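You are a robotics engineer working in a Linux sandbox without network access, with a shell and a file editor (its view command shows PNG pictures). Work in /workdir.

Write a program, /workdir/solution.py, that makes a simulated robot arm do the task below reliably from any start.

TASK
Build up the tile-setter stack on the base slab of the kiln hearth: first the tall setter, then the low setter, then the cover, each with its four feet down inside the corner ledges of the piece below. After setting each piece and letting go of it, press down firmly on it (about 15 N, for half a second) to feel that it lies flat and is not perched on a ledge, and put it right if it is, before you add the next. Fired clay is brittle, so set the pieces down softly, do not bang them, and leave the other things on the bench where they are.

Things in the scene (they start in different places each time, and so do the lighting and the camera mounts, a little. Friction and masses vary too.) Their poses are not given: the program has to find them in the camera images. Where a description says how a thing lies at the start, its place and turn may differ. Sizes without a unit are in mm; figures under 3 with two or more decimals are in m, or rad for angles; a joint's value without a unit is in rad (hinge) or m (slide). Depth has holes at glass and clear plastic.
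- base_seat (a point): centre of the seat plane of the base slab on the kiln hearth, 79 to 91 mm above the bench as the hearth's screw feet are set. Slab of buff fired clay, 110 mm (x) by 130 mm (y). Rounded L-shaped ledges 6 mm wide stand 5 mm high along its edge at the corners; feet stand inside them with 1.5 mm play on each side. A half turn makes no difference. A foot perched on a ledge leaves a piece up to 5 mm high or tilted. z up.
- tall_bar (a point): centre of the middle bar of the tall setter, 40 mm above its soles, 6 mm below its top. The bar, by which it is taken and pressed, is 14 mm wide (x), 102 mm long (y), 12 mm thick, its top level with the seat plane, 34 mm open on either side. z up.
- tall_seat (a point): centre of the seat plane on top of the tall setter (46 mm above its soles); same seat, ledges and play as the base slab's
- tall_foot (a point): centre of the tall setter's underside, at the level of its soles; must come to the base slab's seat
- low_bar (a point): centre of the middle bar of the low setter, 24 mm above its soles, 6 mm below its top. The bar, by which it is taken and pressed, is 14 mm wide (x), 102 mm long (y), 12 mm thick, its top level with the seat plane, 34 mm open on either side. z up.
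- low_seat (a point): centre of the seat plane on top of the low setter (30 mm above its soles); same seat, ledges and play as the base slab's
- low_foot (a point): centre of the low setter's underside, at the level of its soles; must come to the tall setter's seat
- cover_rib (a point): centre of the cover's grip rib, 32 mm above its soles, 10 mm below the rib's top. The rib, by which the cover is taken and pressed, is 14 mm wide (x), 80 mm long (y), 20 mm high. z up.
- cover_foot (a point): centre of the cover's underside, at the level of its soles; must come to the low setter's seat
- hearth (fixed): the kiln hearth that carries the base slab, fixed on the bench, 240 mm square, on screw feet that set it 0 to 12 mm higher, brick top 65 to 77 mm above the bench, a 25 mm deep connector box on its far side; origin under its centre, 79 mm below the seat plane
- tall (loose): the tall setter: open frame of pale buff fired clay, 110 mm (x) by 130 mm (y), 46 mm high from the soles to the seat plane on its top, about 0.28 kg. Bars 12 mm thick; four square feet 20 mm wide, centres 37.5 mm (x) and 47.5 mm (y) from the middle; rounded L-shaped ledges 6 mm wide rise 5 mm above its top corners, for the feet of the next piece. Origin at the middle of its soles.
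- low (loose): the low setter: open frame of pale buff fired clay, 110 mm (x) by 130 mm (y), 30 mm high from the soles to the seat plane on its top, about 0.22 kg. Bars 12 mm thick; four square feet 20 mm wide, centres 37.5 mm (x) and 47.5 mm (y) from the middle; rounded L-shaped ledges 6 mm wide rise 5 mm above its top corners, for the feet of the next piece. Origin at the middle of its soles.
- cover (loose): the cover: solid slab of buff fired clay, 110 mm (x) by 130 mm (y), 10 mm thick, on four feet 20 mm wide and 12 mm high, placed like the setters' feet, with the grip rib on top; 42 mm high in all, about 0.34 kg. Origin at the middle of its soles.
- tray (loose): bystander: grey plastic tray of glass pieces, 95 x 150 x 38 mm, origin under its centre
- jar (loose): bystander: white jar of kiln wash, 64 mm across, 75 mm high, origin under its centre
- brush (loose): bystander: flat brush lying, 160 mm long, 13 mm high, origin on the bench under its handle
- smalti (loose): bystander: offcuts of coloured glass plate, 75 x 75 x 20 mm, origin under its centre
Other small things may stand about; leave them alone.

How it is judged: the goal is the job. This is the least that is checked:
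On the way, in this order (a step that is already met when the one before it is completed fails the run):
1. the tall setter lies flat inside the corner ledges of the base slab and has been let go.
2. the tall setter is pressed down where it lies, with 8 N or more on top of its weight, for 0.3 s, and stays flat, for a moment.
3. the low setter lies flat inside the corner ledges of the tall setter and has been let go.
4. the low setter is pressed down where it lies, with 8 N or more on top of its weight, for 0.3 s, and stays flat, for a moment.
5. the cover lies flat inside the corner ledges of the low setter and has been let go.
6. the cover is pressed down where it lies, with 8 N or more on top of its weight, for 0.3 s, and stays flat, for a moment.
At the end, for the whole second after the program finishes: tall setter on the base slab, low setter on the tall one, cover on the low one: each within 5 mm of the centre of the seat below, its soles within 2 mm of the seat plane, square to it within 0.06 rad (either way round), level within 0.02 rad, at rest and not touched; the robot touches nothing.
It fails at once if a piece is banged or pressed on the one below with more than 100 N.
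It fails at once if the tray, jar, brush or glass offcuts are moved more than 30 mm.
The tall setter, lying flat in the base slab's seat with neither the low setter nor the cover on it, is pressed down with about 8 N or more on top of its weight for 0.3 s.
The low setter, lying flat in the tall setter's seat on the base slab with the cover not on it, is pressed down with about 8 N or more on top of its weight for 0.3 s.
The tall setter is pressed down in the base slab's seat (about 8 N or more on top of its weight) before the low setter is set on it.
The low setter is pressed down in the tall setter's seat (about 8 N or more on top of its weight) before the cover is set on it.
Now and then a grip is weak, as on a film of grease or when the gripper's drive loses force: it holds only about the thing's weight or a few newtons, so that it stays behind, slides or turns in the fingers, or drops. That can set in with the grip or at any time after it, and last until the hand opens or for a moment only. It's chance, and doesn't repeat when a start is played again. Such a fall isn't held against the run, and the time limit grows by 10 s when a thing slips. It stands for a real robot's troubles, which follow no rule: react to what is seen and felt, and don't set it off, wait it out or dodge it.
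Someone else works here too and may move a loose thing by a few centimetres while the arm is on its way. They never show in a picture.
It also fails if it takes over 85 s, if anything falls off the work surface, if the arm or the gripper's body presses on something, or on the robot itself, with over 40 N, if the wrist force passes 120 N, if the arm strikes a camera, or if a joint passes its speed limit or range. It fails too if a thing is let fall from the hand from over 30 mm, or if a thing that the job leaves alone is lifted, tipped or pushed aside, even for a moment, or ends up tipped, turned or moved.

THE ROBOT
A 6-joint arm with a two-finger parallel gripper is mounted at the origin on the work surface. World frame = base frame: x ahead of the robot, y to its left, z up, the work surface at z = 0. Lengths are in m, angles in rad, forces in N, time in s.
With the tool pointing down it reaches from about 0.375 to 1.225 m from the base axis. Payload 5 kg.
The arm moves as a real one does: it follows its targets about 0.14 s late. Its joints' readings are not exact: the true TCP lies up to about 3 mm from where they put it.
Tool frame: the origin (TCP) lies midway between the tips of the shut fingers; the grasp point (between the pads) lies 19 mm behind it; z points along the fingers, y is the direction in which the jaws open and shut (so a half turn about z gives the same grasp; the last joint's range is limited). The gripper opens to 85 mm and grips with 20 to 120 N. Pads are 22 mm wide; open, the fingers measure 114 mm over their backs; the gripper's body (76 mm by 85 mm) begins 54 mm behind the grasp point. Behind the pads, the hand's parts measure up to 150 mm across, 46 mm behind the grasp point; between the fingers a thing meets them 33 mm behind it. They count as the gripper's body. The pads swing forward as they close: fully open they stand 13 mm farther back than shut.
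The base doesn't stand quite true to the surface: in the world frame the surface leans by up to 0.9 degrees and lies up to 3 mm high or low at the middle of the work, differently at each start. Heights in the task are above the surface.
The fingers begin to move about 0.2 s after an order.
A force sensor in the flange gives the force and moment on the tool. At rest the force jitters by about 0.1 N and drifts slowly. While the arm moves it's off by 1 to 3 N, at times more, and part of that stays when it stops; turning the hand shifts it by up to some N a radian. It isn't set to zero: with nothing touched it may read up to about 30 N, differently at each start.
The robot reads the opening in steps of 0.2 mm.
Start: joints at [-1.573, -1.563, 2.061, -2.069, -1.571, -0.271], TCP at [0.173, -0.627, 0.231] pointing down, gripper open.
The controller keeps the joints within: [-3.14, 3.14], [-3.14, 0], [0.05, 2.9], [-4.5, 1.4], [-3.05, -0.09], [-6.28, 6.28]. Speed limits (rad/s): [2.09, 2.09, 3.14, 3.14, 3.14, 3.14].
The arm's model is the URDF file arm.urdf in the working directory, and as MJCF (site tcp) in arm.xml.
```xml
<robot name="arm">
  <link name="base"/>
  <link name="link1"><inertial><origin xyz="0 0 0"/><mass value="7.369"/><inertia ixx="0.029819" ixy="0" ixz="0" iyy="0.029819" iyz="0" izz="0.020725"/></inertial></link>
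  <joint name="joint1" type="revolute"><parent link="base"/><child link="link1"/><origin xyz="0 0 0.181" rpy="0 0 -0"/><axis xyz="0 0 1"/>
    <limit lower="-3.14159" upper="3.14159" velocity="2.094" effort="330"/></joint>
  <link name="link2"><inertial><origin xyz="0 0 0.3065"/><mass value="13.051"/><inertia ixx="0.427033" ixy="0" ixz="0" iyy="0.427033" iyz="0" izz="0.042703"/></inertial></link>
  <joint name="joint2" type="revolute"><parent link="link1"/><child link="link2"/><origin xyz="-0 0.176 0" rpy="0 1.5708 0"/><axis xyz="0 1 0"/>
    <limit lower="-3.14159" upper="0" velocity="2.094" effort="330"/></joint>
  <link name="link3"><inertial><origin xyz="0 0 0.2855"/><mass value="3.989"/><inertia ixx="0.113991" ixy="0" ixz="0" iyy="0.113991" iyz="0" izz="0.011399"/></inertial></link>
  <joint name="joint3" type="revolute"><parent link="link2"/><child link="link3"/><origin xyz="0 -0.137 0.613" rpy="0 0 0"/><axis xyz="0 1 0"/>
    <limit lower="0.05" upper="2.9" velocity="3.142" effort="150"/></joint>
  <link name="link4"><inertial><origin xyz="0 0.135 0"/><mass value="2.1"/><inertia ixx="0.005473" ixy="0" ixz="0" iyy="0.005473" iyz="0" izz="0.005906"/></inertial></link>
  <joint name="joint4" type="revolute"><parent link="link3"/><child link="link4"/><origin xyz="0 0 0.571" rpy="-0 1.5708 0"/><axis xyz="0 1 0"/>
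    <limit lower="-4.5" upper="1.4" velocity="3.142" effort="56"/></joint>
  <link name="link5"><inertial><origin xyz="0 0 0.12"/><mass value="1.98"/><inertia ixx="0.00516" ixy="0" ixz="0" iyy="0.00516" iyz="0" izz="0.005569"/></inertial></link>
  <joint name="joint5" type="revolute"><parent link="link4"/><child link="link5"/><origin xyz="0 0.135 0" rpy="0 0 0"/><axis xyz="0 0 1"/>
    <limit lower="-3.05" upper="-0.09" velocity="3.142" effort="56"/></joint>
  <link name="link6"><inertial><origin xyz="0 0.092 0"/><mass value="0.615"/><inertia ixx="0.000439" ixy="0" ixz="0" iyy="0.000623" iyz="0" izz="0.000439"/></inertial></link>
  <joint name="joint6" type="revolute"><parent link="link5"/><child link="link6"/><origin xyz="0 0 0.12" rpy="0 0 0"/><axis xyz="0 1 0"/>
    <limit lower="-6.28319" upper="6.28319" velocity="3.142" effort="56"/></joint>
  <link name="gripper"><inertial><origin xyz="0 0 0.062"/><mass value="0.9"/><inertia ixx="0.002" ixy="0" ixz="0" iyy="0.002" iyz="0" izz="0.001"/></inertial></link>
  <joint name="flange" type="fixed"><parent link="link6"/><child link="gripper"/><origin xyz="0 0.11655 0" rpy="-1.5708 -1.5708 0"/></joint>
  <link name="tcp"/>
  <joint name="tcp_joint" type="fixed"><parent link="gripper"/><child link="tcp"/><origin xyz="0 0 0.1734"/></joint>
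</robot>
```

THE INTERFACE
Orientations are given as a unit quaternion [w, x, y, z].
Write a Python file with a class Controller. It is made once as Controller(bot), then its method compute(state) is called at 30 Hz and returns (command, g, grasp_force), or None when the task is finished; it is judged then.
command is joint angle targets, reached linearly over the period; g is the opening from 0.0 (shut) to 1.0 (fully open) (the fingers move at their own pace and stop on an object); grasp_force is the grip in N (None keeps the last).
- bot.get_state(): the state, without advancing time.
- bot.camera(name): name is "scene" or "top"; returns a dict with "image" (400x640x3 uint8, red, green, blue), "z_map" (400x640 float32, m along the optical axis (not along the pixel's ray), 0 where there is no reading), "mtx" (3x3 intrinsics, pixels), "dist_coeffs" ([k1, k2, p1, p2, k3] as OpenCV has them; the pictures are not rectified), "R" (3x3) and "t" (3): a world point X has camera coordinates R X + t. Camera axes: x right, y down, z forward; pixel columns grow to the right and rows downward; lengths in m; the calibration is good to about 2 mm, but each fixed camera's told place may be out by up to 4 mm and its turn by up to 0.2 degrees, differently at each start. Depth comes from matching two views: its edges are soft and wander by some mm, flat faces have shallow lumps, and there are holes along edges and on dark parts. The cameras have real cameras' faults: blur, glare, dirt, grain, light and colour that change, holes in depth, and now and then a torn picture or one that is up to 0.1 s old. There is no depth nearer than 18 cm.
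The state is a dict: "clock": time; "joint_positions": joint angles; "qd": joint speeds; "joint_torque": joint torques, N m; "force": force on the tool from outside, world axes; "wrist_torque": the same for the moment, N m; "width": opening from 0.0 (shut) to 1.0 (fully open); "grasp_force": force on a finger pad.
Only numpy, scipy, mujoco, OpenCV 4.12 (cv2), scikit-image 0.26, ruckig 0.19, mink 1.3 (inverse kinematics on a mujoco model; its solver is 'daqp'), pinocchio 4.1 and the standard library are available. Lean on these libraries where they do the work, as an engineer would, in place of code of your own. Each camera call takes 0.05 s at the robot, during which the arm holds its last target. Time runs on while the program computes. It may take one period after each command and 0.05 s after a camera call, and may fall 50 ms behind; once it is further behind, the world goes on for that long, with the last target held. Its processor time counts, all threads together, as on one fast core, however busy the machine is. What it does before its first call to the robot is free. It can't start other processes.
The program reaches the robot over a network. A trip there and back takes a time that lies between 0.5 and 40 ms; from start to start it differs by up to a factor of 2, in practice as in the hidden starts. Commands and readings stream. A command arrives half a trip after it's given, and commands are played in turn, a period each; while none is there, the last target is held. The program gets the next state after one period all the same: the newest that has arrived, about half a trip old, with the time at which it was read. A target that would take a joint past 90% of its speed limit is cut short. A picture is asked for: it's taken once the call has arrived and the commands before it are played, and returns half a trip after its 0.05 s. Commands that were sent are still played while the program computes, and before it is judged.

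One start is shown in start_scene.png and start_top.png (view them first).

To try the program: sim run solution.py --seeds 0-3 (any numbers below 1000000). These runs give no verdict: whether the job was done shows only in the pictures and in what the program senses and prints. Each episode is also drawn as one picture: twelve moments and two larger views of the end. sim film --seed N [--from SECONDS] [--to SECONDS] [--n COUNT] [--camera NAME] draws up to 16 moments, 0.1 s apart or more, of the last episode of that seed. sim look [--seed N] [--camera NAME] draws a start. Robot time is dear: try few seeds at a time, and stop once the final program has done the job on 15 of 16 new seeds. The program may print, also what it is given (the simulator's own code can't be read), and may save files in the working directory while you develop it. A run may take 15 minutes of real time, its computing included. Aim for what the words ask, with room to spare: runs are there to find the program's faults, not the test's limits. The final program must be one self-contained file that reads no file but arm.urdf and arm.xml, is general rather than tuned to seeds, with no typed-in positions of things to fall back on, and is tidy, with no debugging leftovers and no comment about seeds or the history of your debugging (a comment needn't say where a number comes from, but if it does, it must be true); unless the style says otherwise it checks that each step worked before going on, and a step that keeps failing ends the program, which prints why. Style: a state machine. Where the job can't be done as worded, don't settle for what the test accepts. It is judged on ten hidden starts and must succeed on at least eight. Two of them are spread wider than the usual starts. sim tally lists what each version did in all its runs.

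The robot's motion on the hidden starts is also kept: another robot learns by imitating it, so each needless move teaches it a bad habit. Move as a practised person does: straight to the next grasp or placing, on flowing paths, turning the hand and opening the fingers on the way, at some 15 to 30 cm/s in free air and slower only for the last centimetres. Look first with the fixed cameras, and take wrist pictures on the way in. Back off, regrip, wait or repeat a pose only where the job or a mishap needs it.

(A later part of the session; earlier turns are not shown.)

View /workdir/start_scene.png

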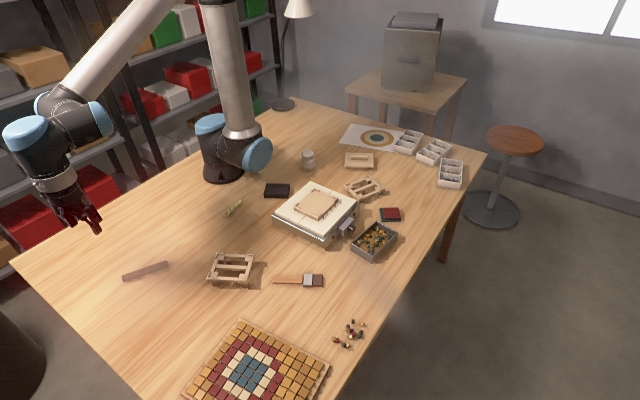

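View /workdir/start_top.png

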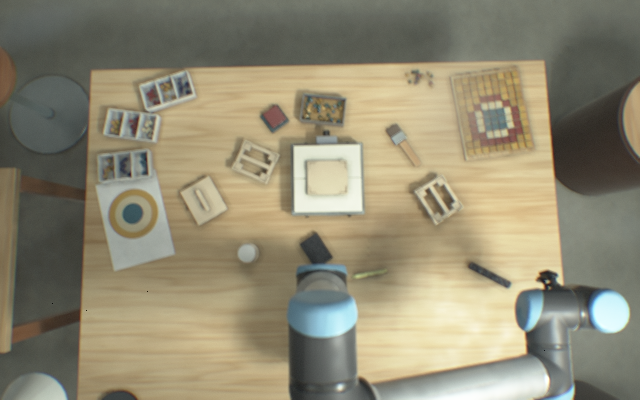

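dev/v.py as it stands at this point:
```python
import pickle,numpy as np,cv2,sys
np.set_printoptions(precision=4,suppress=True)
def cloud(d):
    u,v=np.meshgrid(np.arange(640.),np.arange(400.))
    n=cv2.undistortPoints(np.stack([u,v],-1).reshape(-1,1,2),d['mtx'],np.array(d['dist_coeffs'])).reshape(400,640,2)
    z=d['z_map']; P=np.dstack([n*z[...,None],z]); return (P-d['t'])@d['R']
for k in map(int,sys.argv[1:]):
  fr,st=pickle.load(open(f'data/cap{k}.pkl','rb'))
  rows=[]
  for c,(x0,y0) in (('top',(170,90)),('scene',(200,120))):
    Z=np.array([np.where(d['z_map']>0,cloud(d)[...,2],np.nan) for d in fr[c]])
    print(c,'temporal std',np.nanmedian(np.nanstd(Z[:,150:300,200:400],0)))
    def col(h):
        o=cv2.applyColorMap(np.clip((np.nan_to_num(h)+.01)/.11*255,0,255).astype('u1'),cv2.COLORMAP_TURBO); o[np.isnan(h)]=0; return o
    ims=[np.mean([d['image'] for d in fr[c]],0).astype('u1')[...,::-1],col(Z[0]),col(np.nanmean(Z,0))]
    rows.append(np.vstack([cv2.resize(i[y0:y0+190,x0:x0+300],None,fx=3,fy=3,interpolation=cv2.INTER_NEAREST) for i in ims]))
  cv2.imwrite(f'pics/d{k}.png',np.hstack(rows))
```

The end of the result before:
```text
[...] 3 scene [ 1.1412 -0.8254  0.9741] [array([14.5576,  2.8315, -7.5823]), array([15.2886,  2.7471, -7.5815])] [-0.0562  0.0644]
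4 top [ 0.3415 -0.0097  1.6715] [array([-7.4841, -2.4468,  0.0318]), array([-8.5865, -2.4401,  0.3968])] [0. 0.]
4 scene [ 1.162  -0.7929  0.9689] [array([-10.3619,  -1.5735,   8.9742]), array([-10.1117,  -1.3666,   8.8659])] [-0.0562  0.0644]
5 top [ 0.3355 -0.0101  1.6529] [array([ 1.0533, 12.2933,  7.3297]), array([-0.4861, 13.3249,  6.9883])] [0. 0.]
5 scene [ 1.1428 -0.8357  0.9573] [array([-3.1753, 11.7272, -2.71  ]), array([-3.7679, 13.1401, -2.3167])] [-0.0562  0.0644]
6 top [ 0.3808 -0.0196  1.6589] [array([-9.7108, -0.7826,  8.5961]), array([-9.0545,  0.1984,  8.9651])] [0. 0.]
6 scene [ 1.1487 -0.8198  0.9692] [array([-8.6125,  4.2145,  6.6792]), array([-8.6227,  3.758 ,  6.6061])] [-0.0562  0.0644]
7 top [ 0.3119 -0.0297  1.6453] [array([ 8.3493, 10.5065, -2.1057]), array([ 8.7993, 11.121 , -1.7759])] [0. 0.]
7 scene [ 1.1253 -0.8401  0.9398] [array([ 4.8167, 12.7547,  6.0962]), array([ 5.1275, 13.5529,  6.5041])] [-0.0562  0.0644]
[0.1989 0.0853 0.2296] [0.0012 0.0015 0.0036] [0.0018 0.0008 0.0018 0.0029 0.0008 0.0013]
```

```bash
cd /workdir; cat > dev/vision.py <<'E'
import cv2
import numpy as np
from scipy.spatial.transform import Rotation

cv2.setNumThreads(1)

# ---------------------------------------------------------------- shapes

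UP = np.array([0.0, 0.0, 1.0])
CORNERS = [(1, 1), (1, -1), (-1, 1), (-1, -1)]
SEAT_HEIGHT = 0.079  # base slab's seat above the hearth's origin
SLAB = 0.014


def box(x, y, width, length, bottom, top):
    """A box given in mm, as its two opposite corners in m."""
    return np.array([[x - width / 2, y - length / 2, bottom], [x + width / 2, y + length / 2, top]]) / 1000


def feet(height):
    return [box(37.5 * i, 47.5 * j, 20, 20, 0, height) for i, j in CORNERS]


def setter(top):
    low = top - 12
    bars = [box(x, 0, 14, 130, low, top) for x in (-48, 0, 48)]
    ends = [box(0, y, 110, 14, low, top) for y in (-58, 58)]
    corners = [box(40 * i, 50 * j, 30, 30, low, top + 1.5) for i, j in CORNERS]
    return np.array(bars + ends + corners + feet(low))


SHAPES = {
    "tall": setter(46),
    "low": setter(30),
    "cover": np.array([box(0, 0, 110, 130, 12, 22), box(0, 0, 14, 80, 22, 42)] + feet(12)),
    "hearth": np.array([box(0, 0, 240, 240, 10, 58), box(0, 0, 228, 228, 58, 65), box(0, 0, 110, 130, 65, 79)]),
}
TOP = {"tall": 0.046, "low": 0.030, "cover": 0.042, "hearth": SEAT_HEIGHT}


class Pose:
    """A place and a turn in the bench frame (z = 0 on the bench, z along its normal)."""

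    def __init__(self, p, R):
        self.p, self.R = np.array(p, float), R

    @classmethod
    def level(cls, p, yaw):
        return cls(p, Rotation.from_euler("z", yaw).as_matrix())

    @property
    def yaw(self):
        return np.arctan2(self.R[1, 0] - self.R[0, 1], self.R[0, 0] + self.R[1, 1])

    @property
    def tilt(self):
        return np.arccos(min(1.0, abs(self.R[2, 2])))

    def moved(self, shift, turn=(0, 0, 0)):
        return Pose(self.p + shift, Rotation.from_rotvec(turn).as_matrix() @ self.R)

    def point(self, local):
        return self.p + np.asarray(local) @ self.R.T


def cast(name, pose, eye, rays):
    """How far along each ray from the eye the thing is met; infinite where it is missed."""
    bounds = (SHAPES[name] - (eye - pose.p) @ pose.R).astype(np.float32)
    slopes = 1 / (pose.R.T.astype(np.float32) @ rays.reshape(-1, 3).T + np.float32(1e-9))
    enter, leave = np.float32(0), np.float32(np.inf)
    for axis in range(3):
        a, b = bounds[:, 0, axis, None] * slopes[axis], bounds[:, 1, axis, None] * slopes[axis]
        enter, leave = np.maximum(enter, np.minimum(a, b)), np.minimum(leave, np.maximum(a, b))
    return np.where(enter < leave, enter, np.float32(np.inf)).min(0).reshape(rays.shape[:-1])


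# ---------------------------------------------------------------- vision

WORK_MIDDLE = np.array([0.6, 0.0, 0.0])
DEPTH_BLUR = 1.0  # pixels
CELL = 0.004  # grid of the height maps


class Camera:
    """A fixed camera, described in the bench frame."""

    def __init__(self, shot):
        self.mtx, self.dist = np.array(shot["mtx"]), np.array(shot["dist_coeffs"], float)
        self.R = np.array(shot["R"])
        self.eye = -self.R.T @ shot["t"]
        rows, cols = shot["z_map"].shape
        coarse = np.mgrid[1.5:cols:4, 1.5:rows:4].T
        xy = cv2.undistortPoints(coarse.reshape(-1, 1, 2), self.mtx, self.dist).reshape(coarse.shape)
        self.rays = cv2.resize((np.dstack([xy, np.ones(xy.shape[:2])]) @ self.R).astype(np.float32), (cols, rows))
        self.plane = self.find_bench(shot["z_map"])
        self.scale = None

    def find_bench(self, depth):
        """The bench as this camera's depth has it: its two slopes and its height at the middle of the work."""
        points = (self.eye + self.rays[::3, ::3] * depth[::3, ::3, None]).reshape(-1, 3) - WORK_MIDDLE
        points = points[(np.abs(points - [-0.05, 0, 0]) < [0.35, 0.55, 0.03]).all(1)]
        terms = np.c_[points[:, :2], np.ones(len(points))]
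        plane = np.array([0, 0, np.median(points[:, 2])])
        for band in (0.015, 0.010, 0.008, 0.008, 0.008):
            near = np.abs(terms @ plane - points[:, 2]) < band
            plane = np.linalg.lstsq(terms[near], points[near, 2], rcond=None)[0]
        return plane

    def enter_bench_frame(self, bench):
        """Re-express the camera in the bench frame and rescale its depth so that the bench reads z = 0."""
        normal = np.array([-self.plane[0], -self.plane[1], 1.0])
        measured = (self.plane[2] - normal @ (self.eye - WORK_MIDDLE)) / (self.rays @ normal.astype(np.float32))
        self.eye, self.R = (self.eye - bench.p) @ bench.R, self.R @ bench.R
        self.rays = self.rays @ bench.R.astype(np.float32)
        self.scale = (-self.eye[2] / self.rays[..., 2] / measured).astype(np.float32)

    def project(self, points):
        seen = (points - self.eye) @ self.R.T
        x, y = seen[..., 0] / seen[..., 2], seen[..., 1] / seen[..., 2]
        k1, k2, p1, p2, k3 = self.dist
        r2 = x * x + y * y
        radial = 1 + r2 * (k1 + r2 * (k2 + r2 * k3))
        u = x * radial + 2 * p1 * x * y + p2 * (r2 + 2 * x * x)
        v = y * radial + 2 * p2 * x * y + p1 * (r2 + 2 * y * y)
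        return (np.stack([u, v], -1) * np.diag(self.mtx)[:2] + self.mtx[:2, 2]).astype(np.float32)


class View:
    """What one camera saw: colour, and for each pixel the height above the bench at which its ray ended."""

    def __init__(self, camera, shots):
        self.camera = camera
        count = sum((shot["z_map"] > 0).astype(np.float32) for shot in shots)
        depth = sum(shot["z_map"] for shot in shots) / np.maximum(count, 1) * camera.scale
        self.valid = count > 0
        self.height = np.where(self.valid, np.float32(camera.eye[2]) + depth * camera.rays[..., 2], 0)
        self.images = [shot["image"] for shot in shots]

    def sample(self, points, ceiling):
        """The heights seen towards the points, and whether each was read and lies below the ceiling."""
        pixels = self.camera.project(points)
        usable = (self.valid & (self.height < ceiling)).astype(np.float32)
        weight = cv2.remap(usable, pixels, None, cv2.INTER_LINEAR)
        height = cv2.remap(self.height * usable, pixels, None, cv2.INTER_LINEAR) / np.maximum(weight, 1e-3)
        return height, weight > 0.4


def grid(centre, reach, z, cell=CELL):
    """Points on a level grid round the centre, indexed [x, y]."""
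    nx, ny = (np.broadcast_to(reach, 2) / cell).astype(int)
    x, y = np.mgrid[-nx:nx + 1, -ny:ny + 1] * cell
    return np.dstack([x + centre[0], y + centre[1], np.full(x.shape, z)]).astype(np.float32)


def search(view, name, centre, reach, floor=0.0, yaws=np.radians(np.arange(0, 180, 12))):
    """The level pose near the centre at which the thing's outline best explains the heights seen."""
    half = np.abs(SHAPES[name][..., :2]).max((0, 1)) + 0.010
    radius, level, eye = np.hypot(*half), floor + 0.8 * TOP[name], view.camera.eye
    cell = CELL * (3 if name == "hearth" else 1.25)
    area = grid(centre, np.add(reach, radius), level, cell)
    height, known = view.sample(area, floor + TOP[name] + 0.03)
    known, height = known.astype(np.float32), np.maximum(height - np.float32(floor), 0)
    unknown_cost = (0.3 * TOP[name]) ** 2
    terms = np.dstack([known * height ** 2 + (1 - known) * unknown_cost, known * height, known])
    patch = grid(centre, radius, level, cell)
    rays = patch - eye.astype(np.float32)
    best = (np.inf, None)
    for yaw in yaws:
        pose = Pose.level([centre[0], centre[1], floor], yaw)
        shape = np.maximum(eye[2] - floor + cast(name, pose, eye, rays) * rays[..., 2], 0)
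        shape = cv2.GaussianBlur(shape.astype(np.float32), (0, 0), 0.004 / cell)
        inside = (np.abs(((patch - pose.p) @ pose.R)[..., :2]) < half).all(-1)
        template = np.dstack([np.ones_like(shape), -2 * shape, shape ** 2]) * (inside / inside.sum())[..., None]
        cost = cv2.matchTemplate(terms, template.astype(np.float32), cv2.TM_CCORR)
        i, j = np.unravel_index(cost.argmin(), cost.shape)
        if cost[i, j] < best[0]:
            x, y, _ = area[i + len(patch) // 2, j + len(patch) // 2]
            best = (cost[i, j], Pose.level([x, y, floor], yaw))
    return best[1]


class Window:
    """The part of a view round one thing, for comparing the heights seen with those a pose predicts."""

    def __init__(self, view, name, pose, others):
        camera, self.name = view.camera, name
        low, high = SHAPES[name].min((0, 1)), SHAPES[name].max((0, 1))
        hull = pose.point([[i * high[0], j * high[1], z] for i, j in CORNERS for z in (low[2], high[2])])
        pixels = camera.project(hull)
        size = view.height.shape[::-1]
        u0, v0 = np.clip(pixels.min(0) - 5, 0, np.subtract(size, 4)).astype(int)
        u1, v1 = np.clip(pixels.max(0) + 6, (u0 + 4, v0 + 4), size).astype(int)
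        self.camera, self.rays, self.seen = camera, camera.rays[v0:v1, u0:u1], view.height[v0:v1, u0:u1]
        self.fine = self.rays if name == "hearth" else cv2.resize(self.rays, None, fx=2, fy=2)
        self.behind = (-camera.eye[2] / self.fine[..., 2]).astype(np.float32)
        for other, other_pose in others.items():
            if np.linalg.norm(other_pose.p - pose.p) < 0.4:
                self.behind = np.minimum(self.behind, cast(other, other_pose, camera.eye, self.fine))
        hidden = view.valid[v0:v1, u0:u1] & (self.seen > hull[:, 2].max() + 0.02)
        self.usable = view.valid[v0:v1, u0:u1] & ~cv2.dilate(hidden.astype(np.uint8), np.ones((5, 5))).astype(bool)
        self.background = self.blurred(self.heights(self.behind))

    def heights(self, depth):
        return np.float32(self.camera.eye[2]) + depth * self.fine[..., 2]

    def blurred(self, fine):
        coarse = cv2.resize(fine, self.seen.shape[::-1], interpolation=cv2.INTER_AREA)
        return cv2.GaussianBlur(coarse, (0, 0), DEPTH_BLUR)

    def compare(self, pose):
        """Per pixel on or beside the thing: the residual, its derivative by the pose, the residual without the thing."""
        camera = self.camera
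        depth = cast(self.name, pose, camera.eye, self.fine)
        met = depth < self.behind
        depth = np.minimum(depth, self.behind)
        cover = self.blurred(met.astype(np.float32))
        predicted = self.blurred(self.heights(depth))
        self.dbg = predicted
        near = cover > 0.02
        keep = near & self.usable
        own_depth = self.blurred(depth * met)[keep] / cover[keep]
        slope = np.stack([(a - (1 - cover) * b)[keep] for a, b in
                          zip(np.gradient(predicted)[::-1], np.gradient(self.background)[::-1])], -1)
        rays = self.rays[keep]
        axis = camera.R[2]
        by_shift = (cover[keep] * rays[:, 2])[:, None] * axis
        for k in range(2):
            flow = camera.mtx[k, k] * (camera.R[k] - (rays @ camera.R[k])[:, None] * axis) / own_depth[:, None]
            by_shift -= (slope[:, k] - cover[keep] * own_depth * camera.R[k, 2] / camera.mtx[k, k])[:, None] * flow
        lever = camera.eye + rays * own_depth[:, None] - pose.p
        return ((self.seen - predicted)[keep], np.hstack([by_shift, np.cross(lever, by_shift)]),
                (self.seen - self.background)[keep], near.sum())


FLAT, RAISED, FREE = [0, 1, 5], [0, 1, 2, 5], [0, 1, 2, 3, 4, 5]


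def refine(views, name, pose, others, freedom=FLAT, rounds=5):
    """Fit the pose to the depth in the views. Also gives the misfit (1 for nothing there) and the share seen."""
    windows = [Window(view, name, pose, others) for view in views]
    damping = np.diag(np.array([2, 2, 2, 0.004, 0.004, 0.004])[freedom])
    for _ in range(rounds):
        residual, jacobian, without, count = zip(*(window.compare(pose) for window in windows))
        residual, jacobian = np.concatenate(residual), np.vstack(jacobian)[:, freedom]
        weighted = jacobian.T / (1 + (residual / 0.010) ** 2)
        step = np.zeros(6)
        step[freedom] = np.linalg.solve(weighted @ jacobian + damping, weighted @ residual)
        pose = pose.moved(step[:3], step[3:])
        if np.abs(step * [1, 1, 1, 0.06, 0.06, 0.06]).max() < 0.0002:
            break
    misfit = (np.abs(residual).sum() + 1e-6) / (np.abs(np.concatenate(without)).sum() + 1e-6)
    refine.windows = windows
    return pose, misfit, len(residual) / max(1, sum(count))
E
cat > dev/t1.py <<'E'
import sys; sys.path.insert(0,'dev')
from vision import *
import vision,pickle,time
np.set_printoptions(precision=1,suppress=True,linewidth=160)
def setup(k,n=2):
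    fr,st=pickle.load(open(f'data/cap{k}.pkl','rb'))
    cams={c:Camera(fr[c][0]) for c in fr}
    sl=np.mean([c.plane for c in cams.values()],0)
    R=Rotation.from_rotvec([sl[1],-sl[0],0]).as_matrix()
    bench=Pose(WORK_MIDDLE-R@WORK_MIDDLE,R)
    for c in cams.values(): c.enter_bench_frame(bench)
    return {c:View(cams[c],fr[c][:n]) for c in fr},fr
def col(h): return cv2.applyColorMap(np.clip((h+.01)/.11*255,0,255).astype('u1'),cv2.COLORMAP_TURBO)
if __name__=='__main__':
  rows=[]
  for k in range(8):
    t=time.process_time(); V,fr=setup(k); print('---',k,time.process_time()-t)
    others={}; row=[]
    for name in ['hearth','tall','low','cover']:
        t=time.process_time()
        p0=search(V['top'],name,(.6,0),(.35,.6),.006 if name=='hearth' else 0, **({'yaws':np.radians(np.arange(-45,45,8))} if name=='hearth' else {}))
        t1=time.process_time(); out=[]
        for c in V:
            p,m,s=refine([V[c]],name,p0,others,RAISED if name=='hearth' else FLAT,8); out.append((p,m,s))
            w=refine.windows[0]; row+= [cv2.resize(np.hstack([col(w.seen),col(w.dbg)]),(240,120))]
        (a,ma,sa),(b,mb,sb)=out
        print(f'{name:7}',a.p*1e3,'%.1f'%np.degrees(a.yaw),' d',(b.p-a.p)*1e3,'%.1f'%np.degrees(b.yaw-a.yaw),'mis %.2f %.2f seen %.2f %.2f  t %.3f %.3f'%(ma,mb,sa,sb,t1-t,time.process_time()-t1))
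        if name=='hearth': others[name]=b
    rows.append(np.hstack(row))
  cv2.imwrite('pics/a.png',np.vstack(rows))
E
OMP_NUM_THREADS=1 python dev/t1.py
```

View /workdir/pics/a.png

```text
--- 0 0.23247351400000005
hearth  [550.  -61.1  -2.3] -13.3  d [-10.7   3.8   1.4] -1.1 mis 0.10 0.08 seen 1.00 0.98  t 0.162 0.097
tall    [413.7 362.6   0. ] 128.3  d [-15.9  11.5   0. ] -2.1 mis 0.30 0.24 seen 0.99 0.95  t 0.690 0.101
low     [ 575.5 -395.4    0. ] 25.8  d [-9.8  6.6  0. ] 1.8 mis 0.37 0.23 seen 1.00 0.99  t 0.701 0.104
cover   [685.4 209.4   0. ] 128.0  d [-13.5   5.3   0. ] 0.5 mis 0.22 0.16 seen 1.00 1.00  t 0.713 0.080
--- 1 1.184906448
hearth  [535.5   0.8  -1.2] 12.4  d [ 5.3 -8.   0.9] -0.4 mis 0.10 0.09 seen 0.99 0.98  t 0.164 0.095
tall    [ 535.  -316.4    0. ] 97.4  d [ 0.6 -7.5  0. ] 0.2 mis 0.37 0.18 seen 1.00 0.99  t 0.696 0.096
low     [569.9 357.2   0. ] 32.6  d [  6.7 -11.6   0. ] -1.7 mis 0.43 0.33 seen 1.00 0.98  t 0.721 0.105
cover   [420.5 221.3   0. ] 38.0  d [-0.4 -8.9  0. ] 5.2 mis 0.20 0.22 seen 1.00 0.96  t 0.714 0.089
--- 2 0.31829161799999994
hearth  [528.5 -60.8   7.8] -12.0  d [-4.2  2.8 -1.3] -0.2 mis 0.08 0.09 seen 0.99 0.98  t 0.185 0.108
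tall    [531.1 362.3   0. ] 103.2  d [-4.   3.3  0. ] -3.3 mis 0.33 0.23 seen 0.99 0.96  t 0.860 0.119
low     [657.7 196.9   0. ] 20.7  d [-7.7  4.6  0. ] -3.0 mis 0.35 0.30 seen 1.00 1.00  t 0.802 0.117
cover   [ 365.  -287.4    0. ] 165.8  d [-7.8  2.4  0. ] -2.6 mis 0.19 0.16 seen 1.00 1.00  t 0.749 0.088
--- 3 0.454328202000001
hearth  [515.9 -68.5   6.4] 2.0  d [ 2.7  1.2 -0.4] 0.4 mis 0.09 0.09 seen 0.99 0.98  t 0.177 0.129
tall    [620.6 255.6   0. ] 38.8  d [-0.1 -2.8  0. ] 1.8 mis 0.34 0.29 seen 0.99 0.96  t 0.806 0.114
low     [394.2 321.3   0. ] 149.2  d [ 1.5 -0.1  0. ] 0.6 mis 0.44 0.22 seen 1.00 0.98  t 0.746 0.103
cover   [ 485.7 -397.5    0. ] 144.8  d [ 4.7 -3.1  0. ] 3.0 mis 0.22 0.18 seen 1.00 1.00  t 0.746 0.099
--- 4 0.6076423070000008
hearth  [559.4 -44.8   8.6] -11.4  d [-4.3  6.1  1.3] -1.4 mis 0.10 0.08 seen 0.99 0.98  t 0.177 0.132
tall    [ 511.3 -286.3    0. ] 67.4  d [-4.6  5.6  0. ] -2.7 mis 0.31 0.22 seen 0.99 0.98  t 0.798 0.110
low     [673.4 203.7   0. ] -4.1  d [-6.2  6.4  0. ] -0.9 mis 0.50 0.23 seen 1.00 0.98  t 0.761 0.119
cover   [437.4 294.1   0. ] 58.0  d [-5.   4.3  0. ] 0.8 mis 0.22 0.24 seen 1.00 1.00  t 0.817 0.108
--- 5 0.3600542269999991
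hearth  [553.2 -20.8   0.5] -6.5  d [ 0.2 -1.   2.6] -0.1 mis 0.09 0.09 seen 0.99 0.98  t 0.238 0.131
tall    [472.2 333.    0. ] 86.6  d [ 0.6 -1.4  0. ] 2.8 mis 0.36 0.22 seen 0.96 0.94  t 0.988 0.119
low     [ 371.1 -391.3    0. ] 90.5  d [ 1.9 -3.8  0. ] 3.9 mis 0.48 0.25 seen 0.99 1.00  t 1.020 0.153
cover   [644.4 274.    0. ] 95.0  d [ 0.9 -2.   0. ] 5.6 mis 0.21 0.17 seen 0.99 1.00  t 0.839 0.079
--- 6 0.5489411840000002
hearth  [539.1 -60.2   2.3] -5.1  d [1.2 3.4 0.5] 1.4 mis 0.10 0.09 seen 1.00 0.98  t 0.177 0.088
tall    [397.9 398.    0. ] 29.5  d [-0.7  8.9  0. ] -1.1 mis 0.34 0.23 seen 0.99 0.94  t 0.758 0.101
low     [619.2 154.2   0. ] 71.4  d [1.4 2.2 0. ] -1.1 mis 0.51 0.29 seen 1.00 0.94  t 0.726 0.104
cover   [ 382.  -405.3    0. ] 95.6  d [1.4 4.4 0. ] -0.1 mis 0.22 0.14 seen 1.00 1.00  t 0.767 0.085
--- 7 0.1424998990000006
hearth  [509.7 -20.8   0.2] -6.3  d [-0.3  6.4 -0.7] -0.5 mis 0.09 0.08 seen 1.00 0.98  t 0.177 0.098
tall    [553.8 403.4   0. ] 32.9  d [1.1 6.5 0. ] -2.5 mis 0.34 0.34 seen 0.98 0.95  t 0.733 0.100
low     [541.8 195.6   0. ] 88.8  d [-3.4  3.9  0. ] -0.1 mis 0.33 0.26 seen 1.00 0.89  t 0.729 0.108
cover   [ 408.9 -331.2    0. ] -0.9  d [-2.9  3.7  0. ] -0.1 mis 0.22 0.20 seen 1.00 1.00  t 0.795 0.096
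```

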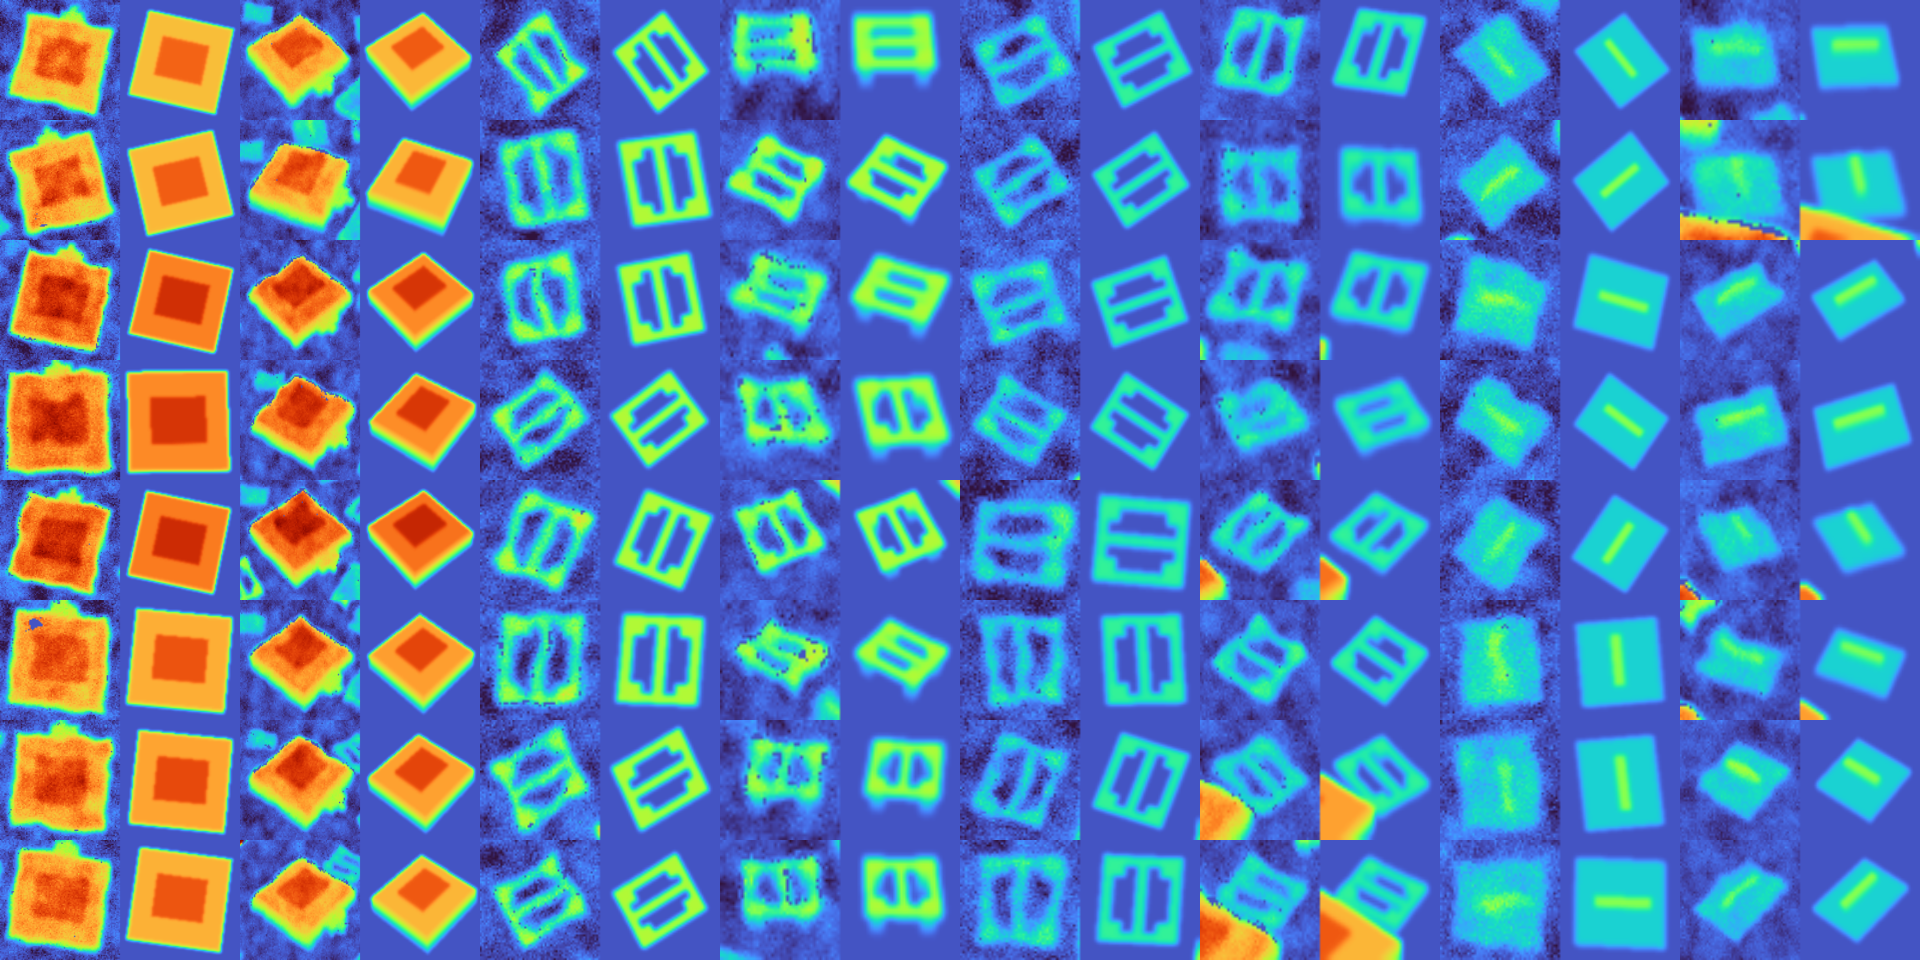

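```bash
cd /workdir; cat > dev/t2.py <<'E'
import sys; sys.path.insert(0,'dev')
from t1 import *
import cProfile,pstats,os
V,fr=setup(0)
def f():
    setup(1)
    p0=search(V['top'],'tall',(.6,0),(.35,.6))
    for i in range(3): refine([V['top']],'tall',p0,{},FLAT,8)
a=os.times()
cProfile.run('f()','/tmp/p'); print(np.subtract(os.times(),a)*1000); pstats.Stats('/tmp/p').sort_stats('tottime').print_stats(12)
import timeit
I=np.random.rand(180,280).astype('f4');T=np.random.rand(39,39).astype('f4')
print(timeit.timeit(lambda:cv2.matchTemplate(I,T,cv2.TM_CCORR),number=20)/20, timeit.timeit(lambda:cv2.filter2D(I,-1,T),number=20)/20)
import scipy.fft as F
print(timeit.timeit(lambda:F.rfft2(I),number=20)/20, timeit.timeit(lambda:sum(range(1000000)),number=5)/5)
E
OMP_NUM_THREADS=1 OPENBLAS_NUM_THREADS=1 python dev/t2.py; lscpu | grep -E 'Model name|MHz'
```

```text
[ 890.  840.    0.    0. 1740.]
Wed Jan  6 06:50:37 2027    /tmp/p

         6258 function calls (6250 primitive calls) in 1.737 seconds

   Ordered by: internal time
   List reduced from 208 to 12 due to restriction <12>

   ncalls  tottime  percall  cumtime  percall filename:lineno(function)
       15    0.747    0.050    0.747    0.050 {matchTemplate}
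        1    0.536    0.536    0.536    0.536 {built-in method _pickle.load}
        2    0.119    0.059    0.119    0.060 /workdir/dev/vision.py:109(enter_bench_frame)
        2    0.096    0.048    0.100    0.050 /workdir/dev/vision.py:98(find_bench)
       62    0.070    0.001    0.070    0.001 {resize}
       33    0.059    0.002    0.061    0.002 /workdir/dev/vision.py:66(cast)
        2    0.012    0.006    0.012    0.006 {undistortPoints}
        2    0.012    0.006    0.216    0.108 /workdir/dev/vision.py:87(__init__)
       18    0.011    0.001    0.078    0.004 /workdir/dev/vision.py:210(compare)
       80    0.010    0.000    0.010    0.000 {method 'reshape' of 'numpy.ndarray' objects}
        1    0.004    0.004    0.771    0.771 /workdir/dev/vision.py:155(search)


0.0015516047999994953 0.023653104750002284
0.0004103864000001067 0.03510732740001003
bash: lscpu: command not found
```

```bash
cd /workdir; python - <<'E'
s=open('dev/vision.py').read()
s=s.replace("from scipy.spatial.transform","from scipy import fft\nfrom scipy.optimize import least_squares\nfrom scipy.spatial.transform")
s=s.replace("""    terms = np.dstack([known * height ** 2 + (1 - known) * unknown_cost, known * height, known])
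""","""    size = [fft.next_fast_len(n, real=True) for n in height.shape]
    terms = fft.rfft2(np.array([known * height ** 2 + (1 - known) * unknown_cost, known * height, known]), size)
""")
s=s.replace("""        template = np.dstack([np.ones_like(shape), -2 * shape, shape ** 2]) * (inside / inside.sum())[..., None]
        cost = cv2.matchTemplate(terms, template.astype(np.float32), cv2.TM_CCORR)
""","""        template = np.array([inside, -2 * shape * inside, shape ** 2 * inside], np.float32) / int(inside.sum())
        cost = fft.irfft2((terms * fft.rfft2(template, size).conj()).sum(0), size)
        cost = cost[:area.shape[0] - len(patch) + 1, :area.shape[1] - len(patch) + 1]
""")
s+='''

def align_brick(view, hearth):
    """Set the hearth's place and turn by the edges of its white brick, which colour shows more truly than depth."""
    along, out = np.arange(-0.1, 0.1, 0.002) + 0.001, np.arange(0.102, 0.126, 0.0005)
    normals = np.array([[1, 0, 0], [0, 1, 0], [-1, 0, 0], [0, -1, 0]])
    local = (normals[:, None, None] * out[:, None] + np.cross(UP, normals)[:, None, None] * along[:, None, None]
             + (SEAT_HEIGHT - SLAB) * UP).reshape(-1, len(out), 3)
    for _ in range(2):
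        pixels = view.camera.project(hearth.point(local))
        grey = sum(cv2.remap(image, pixels, None, cv2.INTER_CUBIC).sum(-1, dtype=np.float32) for image in view.images)
        fall = np.maximum(-np.gradient(cv2.GaussianBlur(grey, (0, 0), 2), axis=1), 0).reshape(-1, 5, len(out)).mean(1)
        peak = np.maximum(fall - 0.6 * fall.max(1, keepdims=True), 0) + 1e-9
        edge = peak @ out / peak.sum(1)
        terms = np.c_[np.repeat(normals[:, :2], len(edge) // 4, 0), -np.tile(along[2::5], 4), np.ones(len(edge))]
        r = least_squares(lambda x: terms @ x - edge, [0, 0, 0, np.median(edge)], lambda x: terms,
                          loss="cauchy", f_scale=0.0007, x_scale=[1, 1, 10, 1], max_nfev=12)
        x, y, turn, _ = r.x
        hearth = hearth.moved(hearth.R @ [x, y, 0], turn * UP)
    align_brick.dbg = (r.x[3], np.median(abs(r.fun)))
    return hearth
'''
s=s.replace("""        measured = (self.plane[2] - normal @ (self.eye - WORK_MIDDLE)) / (self.rays @ normal.astype(np.float32))
        self.eye, self.R = (self.eye - bench.p) @ bench.R, self.R @ bench.R
        self.rays = self.rays @ bench.R.astype(np.float32)
        self.scale = (-self.eye[2] / self.rays[..., 2] / measured).astype(np.float32)
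""","""        measured = (self.plane[2] - normal @ (self.eye - WORK_MIDDLE)) / (self.coarse @ normal)
        self.eye, self.R = (self.eye - bench.p) @ bench.R - 0.7 * self.plane[2] * UP, self.R @ bench.R
        rays = self.coarse @ bench.R
        self.rays = cv2.resize(rays.astype(np.float32), None, fx=4, fy=4)
        self.scale = cv2.resize((-self.eye[2] / rays[..., 2] / measured).astype(np.float32), None, fx=4, fy=4)
""")
s=s.replace("""        self.rays = cv2.resize((np.dstack([xy, np.ones(xy.shape[:2])]) @ self.R).astype(np.float32), (cols, rows))
""","""        self.coarse = np.dstack([xy, np.ones(xy.shape[:2])]) @ self.R
""").replace("self.scale = None","self.rays = self.scale = None")
s=s.replace("""        points = (self.eye + self.rays[::3, ::3] * depth[::3, ::3, None]).reshape(-1, 3) - WORK_MIDDLE
""","""        blocks = depth.reshape(len(self.coarse), 4, -1, 4)
        points = (self.eye + self.coarse * blocks.mean((1, 3))[..., None])[blocks.min((1, 3)) > 0] - WORK_MIDDLE
""")
s=s.replace("DEPTH_BLUR = 1.0","DEPTH_BLUR = 1.3")
open('dev/vision.py','w').write(s)
s=open('dev/t1.py').read()
s=s.replace("        if name=='hearth': others[name]=b","""        if name=='hearth':
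            others[name]=b
            for c,p in zip(V,(a,b)):
                p.p[2]=(a.p[2]+b.p[2])/2
                t=time.process_time();q=align_brick(V[c],p); print('     rgb',c,q.p*1e3,'%.2f'%np.degrees(q.yaw),np.round(np.array(align_brick.dbg)*1e3,2).tolist(),time.process_time()-t)""")
s=s.replace("def setup(k,n=2):\n    fr,st=pickle.load(open(f'data/cap{k}.pkl','rb'))","def setup(k,n=2):\n    fr,st=pickle.load(open(f'data/cap{k}.pkl','rb'))")
open('dev/t1.py','w').write(s)
E
OMP_NUM_THREADS=1 OPENBLAS_NUM_THREADS=1 python dev/t1.py
```

```text
--- 0 0.08470606600000008
hearth  [549.8 -61.   -2.1] -13.2  d [-7.4  0.2  0.7] -1.0 mis 0.10 0.09 seen 1.00 0.98  t 0.037 0.172
     rgb top [550.  -61.9  -1.8] -13.88 [109.68, 0.17] 0.05053443299999971
     rgb scene [539.6 -58.5  -1.6] -13.89 [109.94, 0.17] 0.030267825000000137
tall    [413.8 362.5   0. ] 128.2  d [-11.9   5.4   0. ] -2.0 mis 0.27 0.24 seen 0.99 0.96  t 0.262 0.208
low     [ 575.4 -395.3    0. ] 25.8  d [-6.8  4.5  0. ] 1.9 mis 0.33 0.23 seen 1.00 0.99  t 0.083 0.186
cover   [685.4 209.2   0. ] 127.8  d [-11.1   0.2   0. ] 0.5 mis 0.21 0.17 seen 1.00 1.00  t 0.077 0.175
--- 1 3.261923724
hearth  [534.7   0.9  -0.9] 12.5  d [ 3.9 -5.1  0.9] -0.5 mis 0.10 0.09 seen 0.99 0.98  t 0.015 0.118
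     rgb top [534.4  -0.1  -0.5] 12.89 [109.6, 0.26] 0.017240436999999886
     rgb scene [536.6  -4.7  -0.2] 12.84 [109.47, 0.25] 0.0178498850000004
tall    [ 534.7 -316.     0. ] 97.6  d [-1.5 -5.9  0. ] 0.0 mis 0.31 0.17 seen 1.00 0.99  t 0.053 0.118
low     [569.4 356.5   0. ] 32.5  d [ 4.7 -6.3  0. ] -1.6 mis 0.38 0.32 seen 1.00 0.98  t 0.061 0.146
cover   [420.5 221.    0. ] 38.0  d [-3.6 -4.5  0. ] 6.1 mis 0.19 0.22 seen 1.00 0.94  t 0.075 0.133
--- 2 2.165127610999999
hearth  [528.4 -61.1   7.8] -11.7  d [-3.6  2.3 -1.5] -0.5 mis 0.08 0.09 seen 0.99 0.98  t 0.031 0.151
     rgb top [531.3 -60.6   7.1] -11.58 [109.47, 0.22] 0.030128891999998686
     rgb scene [523.4 -55.8   6.7] -11.72 [109.38, 0.11] 0.02951997999999989
tall    [530.8 361.2   0. ] 102.8  d [-3.4  3.8  0. ] -2.9 mis 0.29 0.21 seen 0.99 0.96  t 0.078 0.150
low     [656.8 196.4   0. ] 20.7  d [-6.4  4.2  0. ] -3.0 mis 0.32 0.28 seen 1.00 1.00  t 0.074 0.132
cover   [ 364.9 -286.8    0. ] 165.8  d [-7.   1.3  0. ] -2.7 mis 0.19 0.16 seen 1.00 1.00  t 0.052 0.092
--- 3 1.2992417120000006
hearth  [515.8 -68.2   6.6] 1.9  d [0.  4.3 0.1] 0.5 mis 0.09 0.09 seen 0.99 0.98  t 0.016 0.110
     rgb top [515.3 -69.    6.6] 2.32 [110.14, 0.31] 0.01902959900000134
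     rgb scene [511.9 -63.    6.6] 2.47 [109.59, 0.21] 0.017377397999998934
tall    [620.6 255.4   0. ] 39.0  d [-2.8  2.7  0. ] 1.9 mis 0.30 0.27 seen 0.99 0.96  t 0.058 0.116
low     [394.2 321.    0. ] 149.4  d [-2.3  6.2  0. ] 0.5 mis 0.42 0.21 seen 1.00 0.98  t 0.054 0.125
cover   [ 485.6 -397.4    0. ] 144.7  d [ 1.2 -1.   0. ] 3.1 mis 0.22 0.17 seen 1.00 1.00  t 0.057 0.117
--- 4 1.3252756660000014
hearth  [559.3 -44.5   9. ] -11.3  d [-0.6  1.4  0.2] -1.3 mis 0.09 0.09 seen 0.99 0.98  t 0.018 0.166
     rgb top [559.5 -45.3   9.1] -12.18 [109.57, 0.22] 0.02339260399999965
     rgb scene [557.  -42.3   9.2] -11.89 [109.58, 0.26] 0.022534544000000878
tall    [ 511.5 -286.4    0. ] 67.0  d [-0.8  2.3  0. ] -2.7 mis 0.28 0.20 seen 0.99 0.98  t 0.065 0.149
low     [673.5 203.7   0. ] -4.1  d [-3.3  0.2  0. ] -1.0 mis 0.45 0.23 seen 1.00 0.98  t 0.060 0.133
cover   [437.4 294.3   0. ] 58.2  d [-0.4 -3.1  0. ] 1.0 mis 0.21 0.23 seen 1.00 1.00  t 0.071 0.130
--- 5 0.4163112980000001
hearth  [552.6 -20.6   0.9] -6.7  d [-0.2 -0.1  2.6] 0.1 mis 0.09 0.09 seen 0.99 0.98  t 0.016 0.115
     rgb top [553.2 -19.4   2.2] -6.23 [109.88, 0.3] 0.01909027999999857
     rgb scene [550.5 -18.5   2.9] -6.14 [109.48, 0.18] 0.019412735999999597
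tall    [472.1 331.6   0. ] 86.9  d [-0.6  2.3  0. ] 2.9 mis 0.31 0.20 seen 0.97 0.94  t 0.063 0.125
low     [ 371.  -390.2    0. ] 90.6  d [ 0.5 -4.1  0. ] 3.7 mis 0.42 0.24 seen 0.99 1.00  t 0.059 0.159
cover   [643.4 273.3   0. ] 95.0  d [1.1 0.9 0. ] 5.9 mis 0.21 0.16 seen 0.99 1.00  t 0.080 0.108
--- 6 0.06494966800000057
hearth  [538.3 -60.1   2.2] -5.2  d [4.7 0.5 0.5] 1.6 mis 0.10 0.09 seen 1.00 0.98  t 0.023 0.159
     rgb top [538.9 -60.    2.5] -3.48 [109.76, 0.43] 0.026149525999999312
     rgb scene [540.7 -58.3   2.6] -3.43 [109.2, 0.18] 0.02555774200000016
tall    [398.1 396.4   0. ] 29.7  d [2.7 4.7 0. ] -1.3 mis 0.30 0.20 seen 0.99 0.94  t 0.066 0.138
low     [617.8 153.1   0. ] 71.3  d [ 5.2 -1.2  0. ] -1.4 mis 0.47 0.27 seen 1.00 0.94  t 0.064 0.119
cover   [ 381.8 -403.8    0. ] 95.7  d [5.2 1.  0. ] -0.5 mis 0.22 0.14 seen 1.00 1.00  t 0.052 0.130
--- 7 0.05385959199999846
hearth  [510.1 -20.6   0.4] -6.3  d [ 2.3  2.8 -0.9] -0.5 mis 0.09 0.09 seen 1.00 0.98  t 0.022 0.156
     rgb top [510.5 -20.2  -0.1] -6.47 [110.01, 0.24] 0.025300299999997833
     rgb scene [510.2 -16.8  -0.4] -6.68 [109.57, 0.34] 0.02811510900000158
tall    [554.  403.7   0. ] 32.7  d [3.3 1.  0. ] -2.0 mis 0.31 0.29 seen 0.98 0.96  t 0.077 0.153
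low     [542.3 195.8   0. ] 89.0  d [-1.5 -1.1  0. ] -0.3 mis 0.31 0.24 seen 1.00 0.88  t 0.077 0.144
cover   [ 408.9 -331.7    0. ] -0.8  d [0.1 2.  0. ] 0.0 mis 0.21 0.20 seen 1.00 1.00  t 0.070 0.128
```

```bash
cd /workdir; python - <<'E'
s=open('dev/vision.py').read()
s=s.replace("box(0, 0, 240, 240, 10, 58), box(0, 0, 228, 228, 58, 65), box(0, 0, 110, 130, 65, 79)","box(0, 0, 240, 240, 10, 55), box(0, 0, 220, 220, 55, 65), box(0, 0, 110, 130, 65, 79)")
s=s.replace("np.arange(0.102, 0.126, 0.0005)","np.arange(0.098, 0.122, 0.0005)")
s+='''

def hearth_rise(views, hearth):
    """How far the screw feet raise the hearth: its flat tops measured against the bench round it."""
    local = grid((0, 0), 0.22, 0.0, 0.006).reshape(-1, 3)
    off_slab = (np.abs(local[:, :2]) - [0.055, 0.065]).max(1)
    out = np.abs(local[:, :2]).max(1)
    top = (off_slab < -0.012) | ((off_slab > 0.018) & (out < 0.098))
    local[top, 2] = np.where(off_slab < 0, SEAT_HEIGHT, SEAT_HEIGHT - SLAB)[top]
    points = hearth.point(local)
    points[~top, 2] = 0
    rises = []
    for view in views:
        height, known = (a[0] for a in view.sample(points[None], 0.12))
        bench = known & (out > 0.14) & (height < 0.009)
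        rises.append(np.median((height - local[:, 2])[known & top]) - np.median(height[bench]))
    hearth_rise.dbg = rises
    return np.clip(np.mean(rises), 0, 0.012)


class Scene:
    """The bench and the things on it, as the two fixed cameras show them."""

    def __init__(self, bot):
        self.bot = bot
        shots = {"top": [], "scene": []}
        for name in 2 * list(shots):
            shots[name].append(bot.camera(name))
        self.cameras = {name: Camera(taken[0]) for name, taken in shots.items()}
        slope = np.mean([camera.plane for camera in self.cameras.values()], 0)
        lean = Rotation.from_rotvec([slope[1], -slope[0], 0]).as_matrix()
        self.bench = Pose(WORK_MIDDLE - lean @ WORK_MIDDLE, lean)
        for camera in self.cameras.values():
            camera.enter_bench_frame(self.bench)
        views = [View(self.cameras[name], taken) for name, taken in shots.items()]
        top = views[0]
        hearth = search(top, "hearth", WORK_MIDDLE, (0.3, 0.4), 0.006, np.radians(np.arange(-45, 46, 9)))
        hearth = refine([top], "hearth", hearth, {}, RAISED)[0]
        hearth.p[2] = hearth_rise(views, hearth)
        seen = [align_brick(view, hearth) for view in views]
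        self.hearth = Pose.level(np.mean([h.p for h in seen], 0), np.mean([h.yaw for h in seen]))
        for view, own in zip(views, seen):
            view.camera.eye = view.camera.eye + self.hearth.p - own.p
        self.diff = seen[1].p - seen[0].p
        self.pieces = {}
        for name in ("tall", "low", "cover"):
            pose = search(top, name, WORK_MIDDLE, (0.35, 0.6))
            self.pieces[name] = refine(views, name, pose, {"hearth": self.hearth})[0]
'''
open('dev/vision.py','w').write(s)
E
cat > dev/exp.py <<'E'

import mujoco, mink, ruckig, pickle, os, time
DT=1/30
def profile(distance, speed, accel, jerk=None):
    request=ruckig.InputParameter(1); request.target_position=[abs(distance)]
    request.current_position=[0];request.current_velocity=[0];request.current_acceleration=[0]
    request.max_velocity,request.max_acceleration,request.max_jerk=[speed],[accel],[accel*8]
    tr=ruckig.Trajectory(1); ruckig.Ruckig(1).calculate(request,tr)
    n=max(1,int(np.ceil(tr.duration/DT)))
    return np.array([tr.at_time(tr.duration*(k+1)/n)[0][0] for k in range(n)])/max(abs(distance),1e-9)
DOWN=np.array([[0,1,0],[1,0,0],[0,0,-1.]])
class Arm:
    def __init__(s):
        s.model=mujoco.MjModel.from_xml_path('arm.xml'); s.cfg=mink.Configuration(s.model); s.data=mujoco.MjData(s.model)
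        s.task=mink.FrameTask('tcp','site',1.0,1.0)
    def fk(s,q):
        s.data.qpos[:]=q; mujoco.mj_kinematics(s.model,s.data)
        return s.data.site_xpos[0].copy(), s.data.site_xmat[0].reshape(3,3)@DOWN
    def ik(s,p,R):
        s.task.set_target(mink.SE3.from_rotation_and_translation(mink.SO3.from_matrix(R@DOWN),p))
        for _ in range(2):
            s.cfg.integrate_inplace(mink.solve_ik(s.cfg,[s.task],1.0,'daqp',damping=1e-8),1.0)
        return s.cfg.q.copy()
class Controller:
    def __init__(s,bot):
        s.arm=Arm(); s.bot=bot
        st=bot.get_state(); s.arm.cfg.update(np.array(st['joint_positions']))
        t=time.process_time(); s.sc=Scene(bot); print('survey cpu',time.process_time()-t,'clock',bot.get_state()['clock'],hearth_rise.dbg,s.sc.diff)
        s.B=s.sc.bench; s.goal=s.hand(st); s.g=1.0; s.grip=60; s.log=[]; s.tag=''; s.gen=s.run(); s.shots=[]
        print(s.sc.hearth.p,s.sc.hearth.yaw,{k:(v.p,v.yaw) for k,v in s.sc.pieces.items()})
    def hand(s,st):
        p,R=s.arm.fk(st['joint_positions']); P=Pose((p-s.B.p)@s.B.R,s.B.R.T@R); return np.r_[P.p,P.yaw]
    def compute(s,st):
        s.st=st; s.at=s.hand(st); s.F=np.array(st['force']); 
        try: next(s.gen)
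        except StopIteration:
            k=0
            while os.path.exists(f'/workdir/data/exp{k}.pkl'): k+=1
            pickle.dump((s.log,s.shots,dict(hearth=(s.sc.hearth.p,s.sc.hearth.yaw),B=(s.B.p,s.B.R))),open(f'/workdir/data/exp{k}.pkl','wb')); print('saved',k); return None
        s.log.append(dict(st,goal=s.goal.copy(),at=s.at,tag=s.tag,g=s.g))
        P=Pose.level(s.goal[:3],s.goal[3])
        return s.arm.ik(s.B.point(P.p),s.B.R@P.R),s.g,s.grip
    def go(s,p,yaw=None,v=.28):
        a=s.goal.copy(); b=np.r_[p,a[3] if yaw is None else a[3]+(yaw-a[3]+np.pi/2)%np.pi-np.pi/2]
        for f in profile(max(np.linalg.norm((b-a)[:3]),abs(b[3]-a[3])*.2,1e-5),v,1.0):
            s.goal=a+f*(b-a); yield
    def wait(s,t):
        for _ in range(round(t/DT)): yield
    def snap(s):
        s.shots.append((s.tag,s.at,{c:s.bot.camera(c) for c in ('scene','top')}))
    def touch(s,v=.008,th=4):
        f0=s.F[2]; z=s.goal[2]
        while s.F[2]-f0<th and s.goal[2]>z-.03:
            s.goal=s.goal-[0,0,v*DT,0]; yield
    def run(s):
        P=s.sc.pieces['tall']; H=s.sc.hearth; s.g=34/85
        s.tag='reach'; yield from s.go([.45,-.2 if P.p[1]>0 else -.4,.2]); yield from s.go([*P.p[:2],.2],P.yaw)
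        yield from s.go([*P.p[:2],.086]); s.snap(); yield from s.go([*P.p[:2],.032],v=.1)
        yield from s.wait(.2); s.tag='close'; s.g=0; yield from s.wait(1.0); s.snap()
        s.tag='carry'; yield from s.go([*P.p[:2],.15]); yield from s.go([*H.p[:2],.15],H.yaw)
        z=H.p[2]+.079+.032; print('expect z',z)
        yield from s.go([*H.p[:2],z+.02]); s.snap()
        for off in [(0,0),(5,0),(-5,0),(0,5),(0,-5)]:
            s.tag=f'up'; p=H.point([off[0]/1e3,off[1]/1e3,0])
            yield from s.go([*p[:2],z+.009]); yield from s.wait(.3); f0=s.F.copy(); m0=np.array(s.st['wrist_torque'])
            s.tag=f'touch{off}'; yield from s.touch(); yield from s.wait(.6)
            print(off,'z',(s.at[2]-z)*1e3,'F',(s.F-f0)@H.R,'M',(s.st['wrist_torque']-m0)@H.R)
            s.tag='up'; yield from s.go([*p[:2],z+.009])
E
cat dev/vision.py dev/exp.py > dev/run_exp.py; sim run dev/run_exp.py --seeds 3
```

```text
seed 3: ran (23.78 s, 0.14 s of it while the program computed)
  peaks (forces smoothed over 0.04 s; joint_speed as a share of its limit): {'wrist_N': 25.55, 'joint_speed': 0.28}; upsets: ['tall was moved 25 mm at 4.0 s']
  printed:
    survey cpu 1.3315066610000001 clock 0.4417 [np.float32(0.008713882), np.float32(0.009473088)] [-0.00145412  0.00378191  0.        ]
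    [ 0.51434699 -0.06697853  0.00909349] 0.04177069340513535 {'tall': (array([0.6194994 , 0.25736256, 0.        ]), np.float64(0.6848203013035944)), 'low': (array([0.39360106, 0.32369073, 0.        ]), np.float64(2.6054504533872973)), 'cover': (array([ 0.48603569, -0.39780257,  0.        ]), np.float64(2.5425689856495164))}
    expect z 0.12009348577260971
    (0, 0) z 4.266052993251418 F [-1.05187319 -1.68250351  8.32357858] M [0.04408799 0.44256967 0.0791942 ]
    (5, 0) z 4.265500272628328 F [-2.09050096 -1.4393938   8.66811308] M [0.05542346 0.43287518 0.06204542]
    (-5, 0) z 4.2657093020632 F [-2.75532127 -1.10709957  8.23365516] M [0.08567832 0.44198182 0.05789777]
    (0, 5) z 0.5042372285596619 F [-7.20769749  8.51906227 25.91133017] M [ 2.3090449   2.13184379 -0.10164897]
    (0, -5) z 4.219802405586753 F [-0.82041663 -2.01965062  8.25234616] M [0.07388678 0.36475294 0.07008665]
    saved 0
seed 3 drawn, picture: /workdir/pics/film_9_3.png
1 run
```

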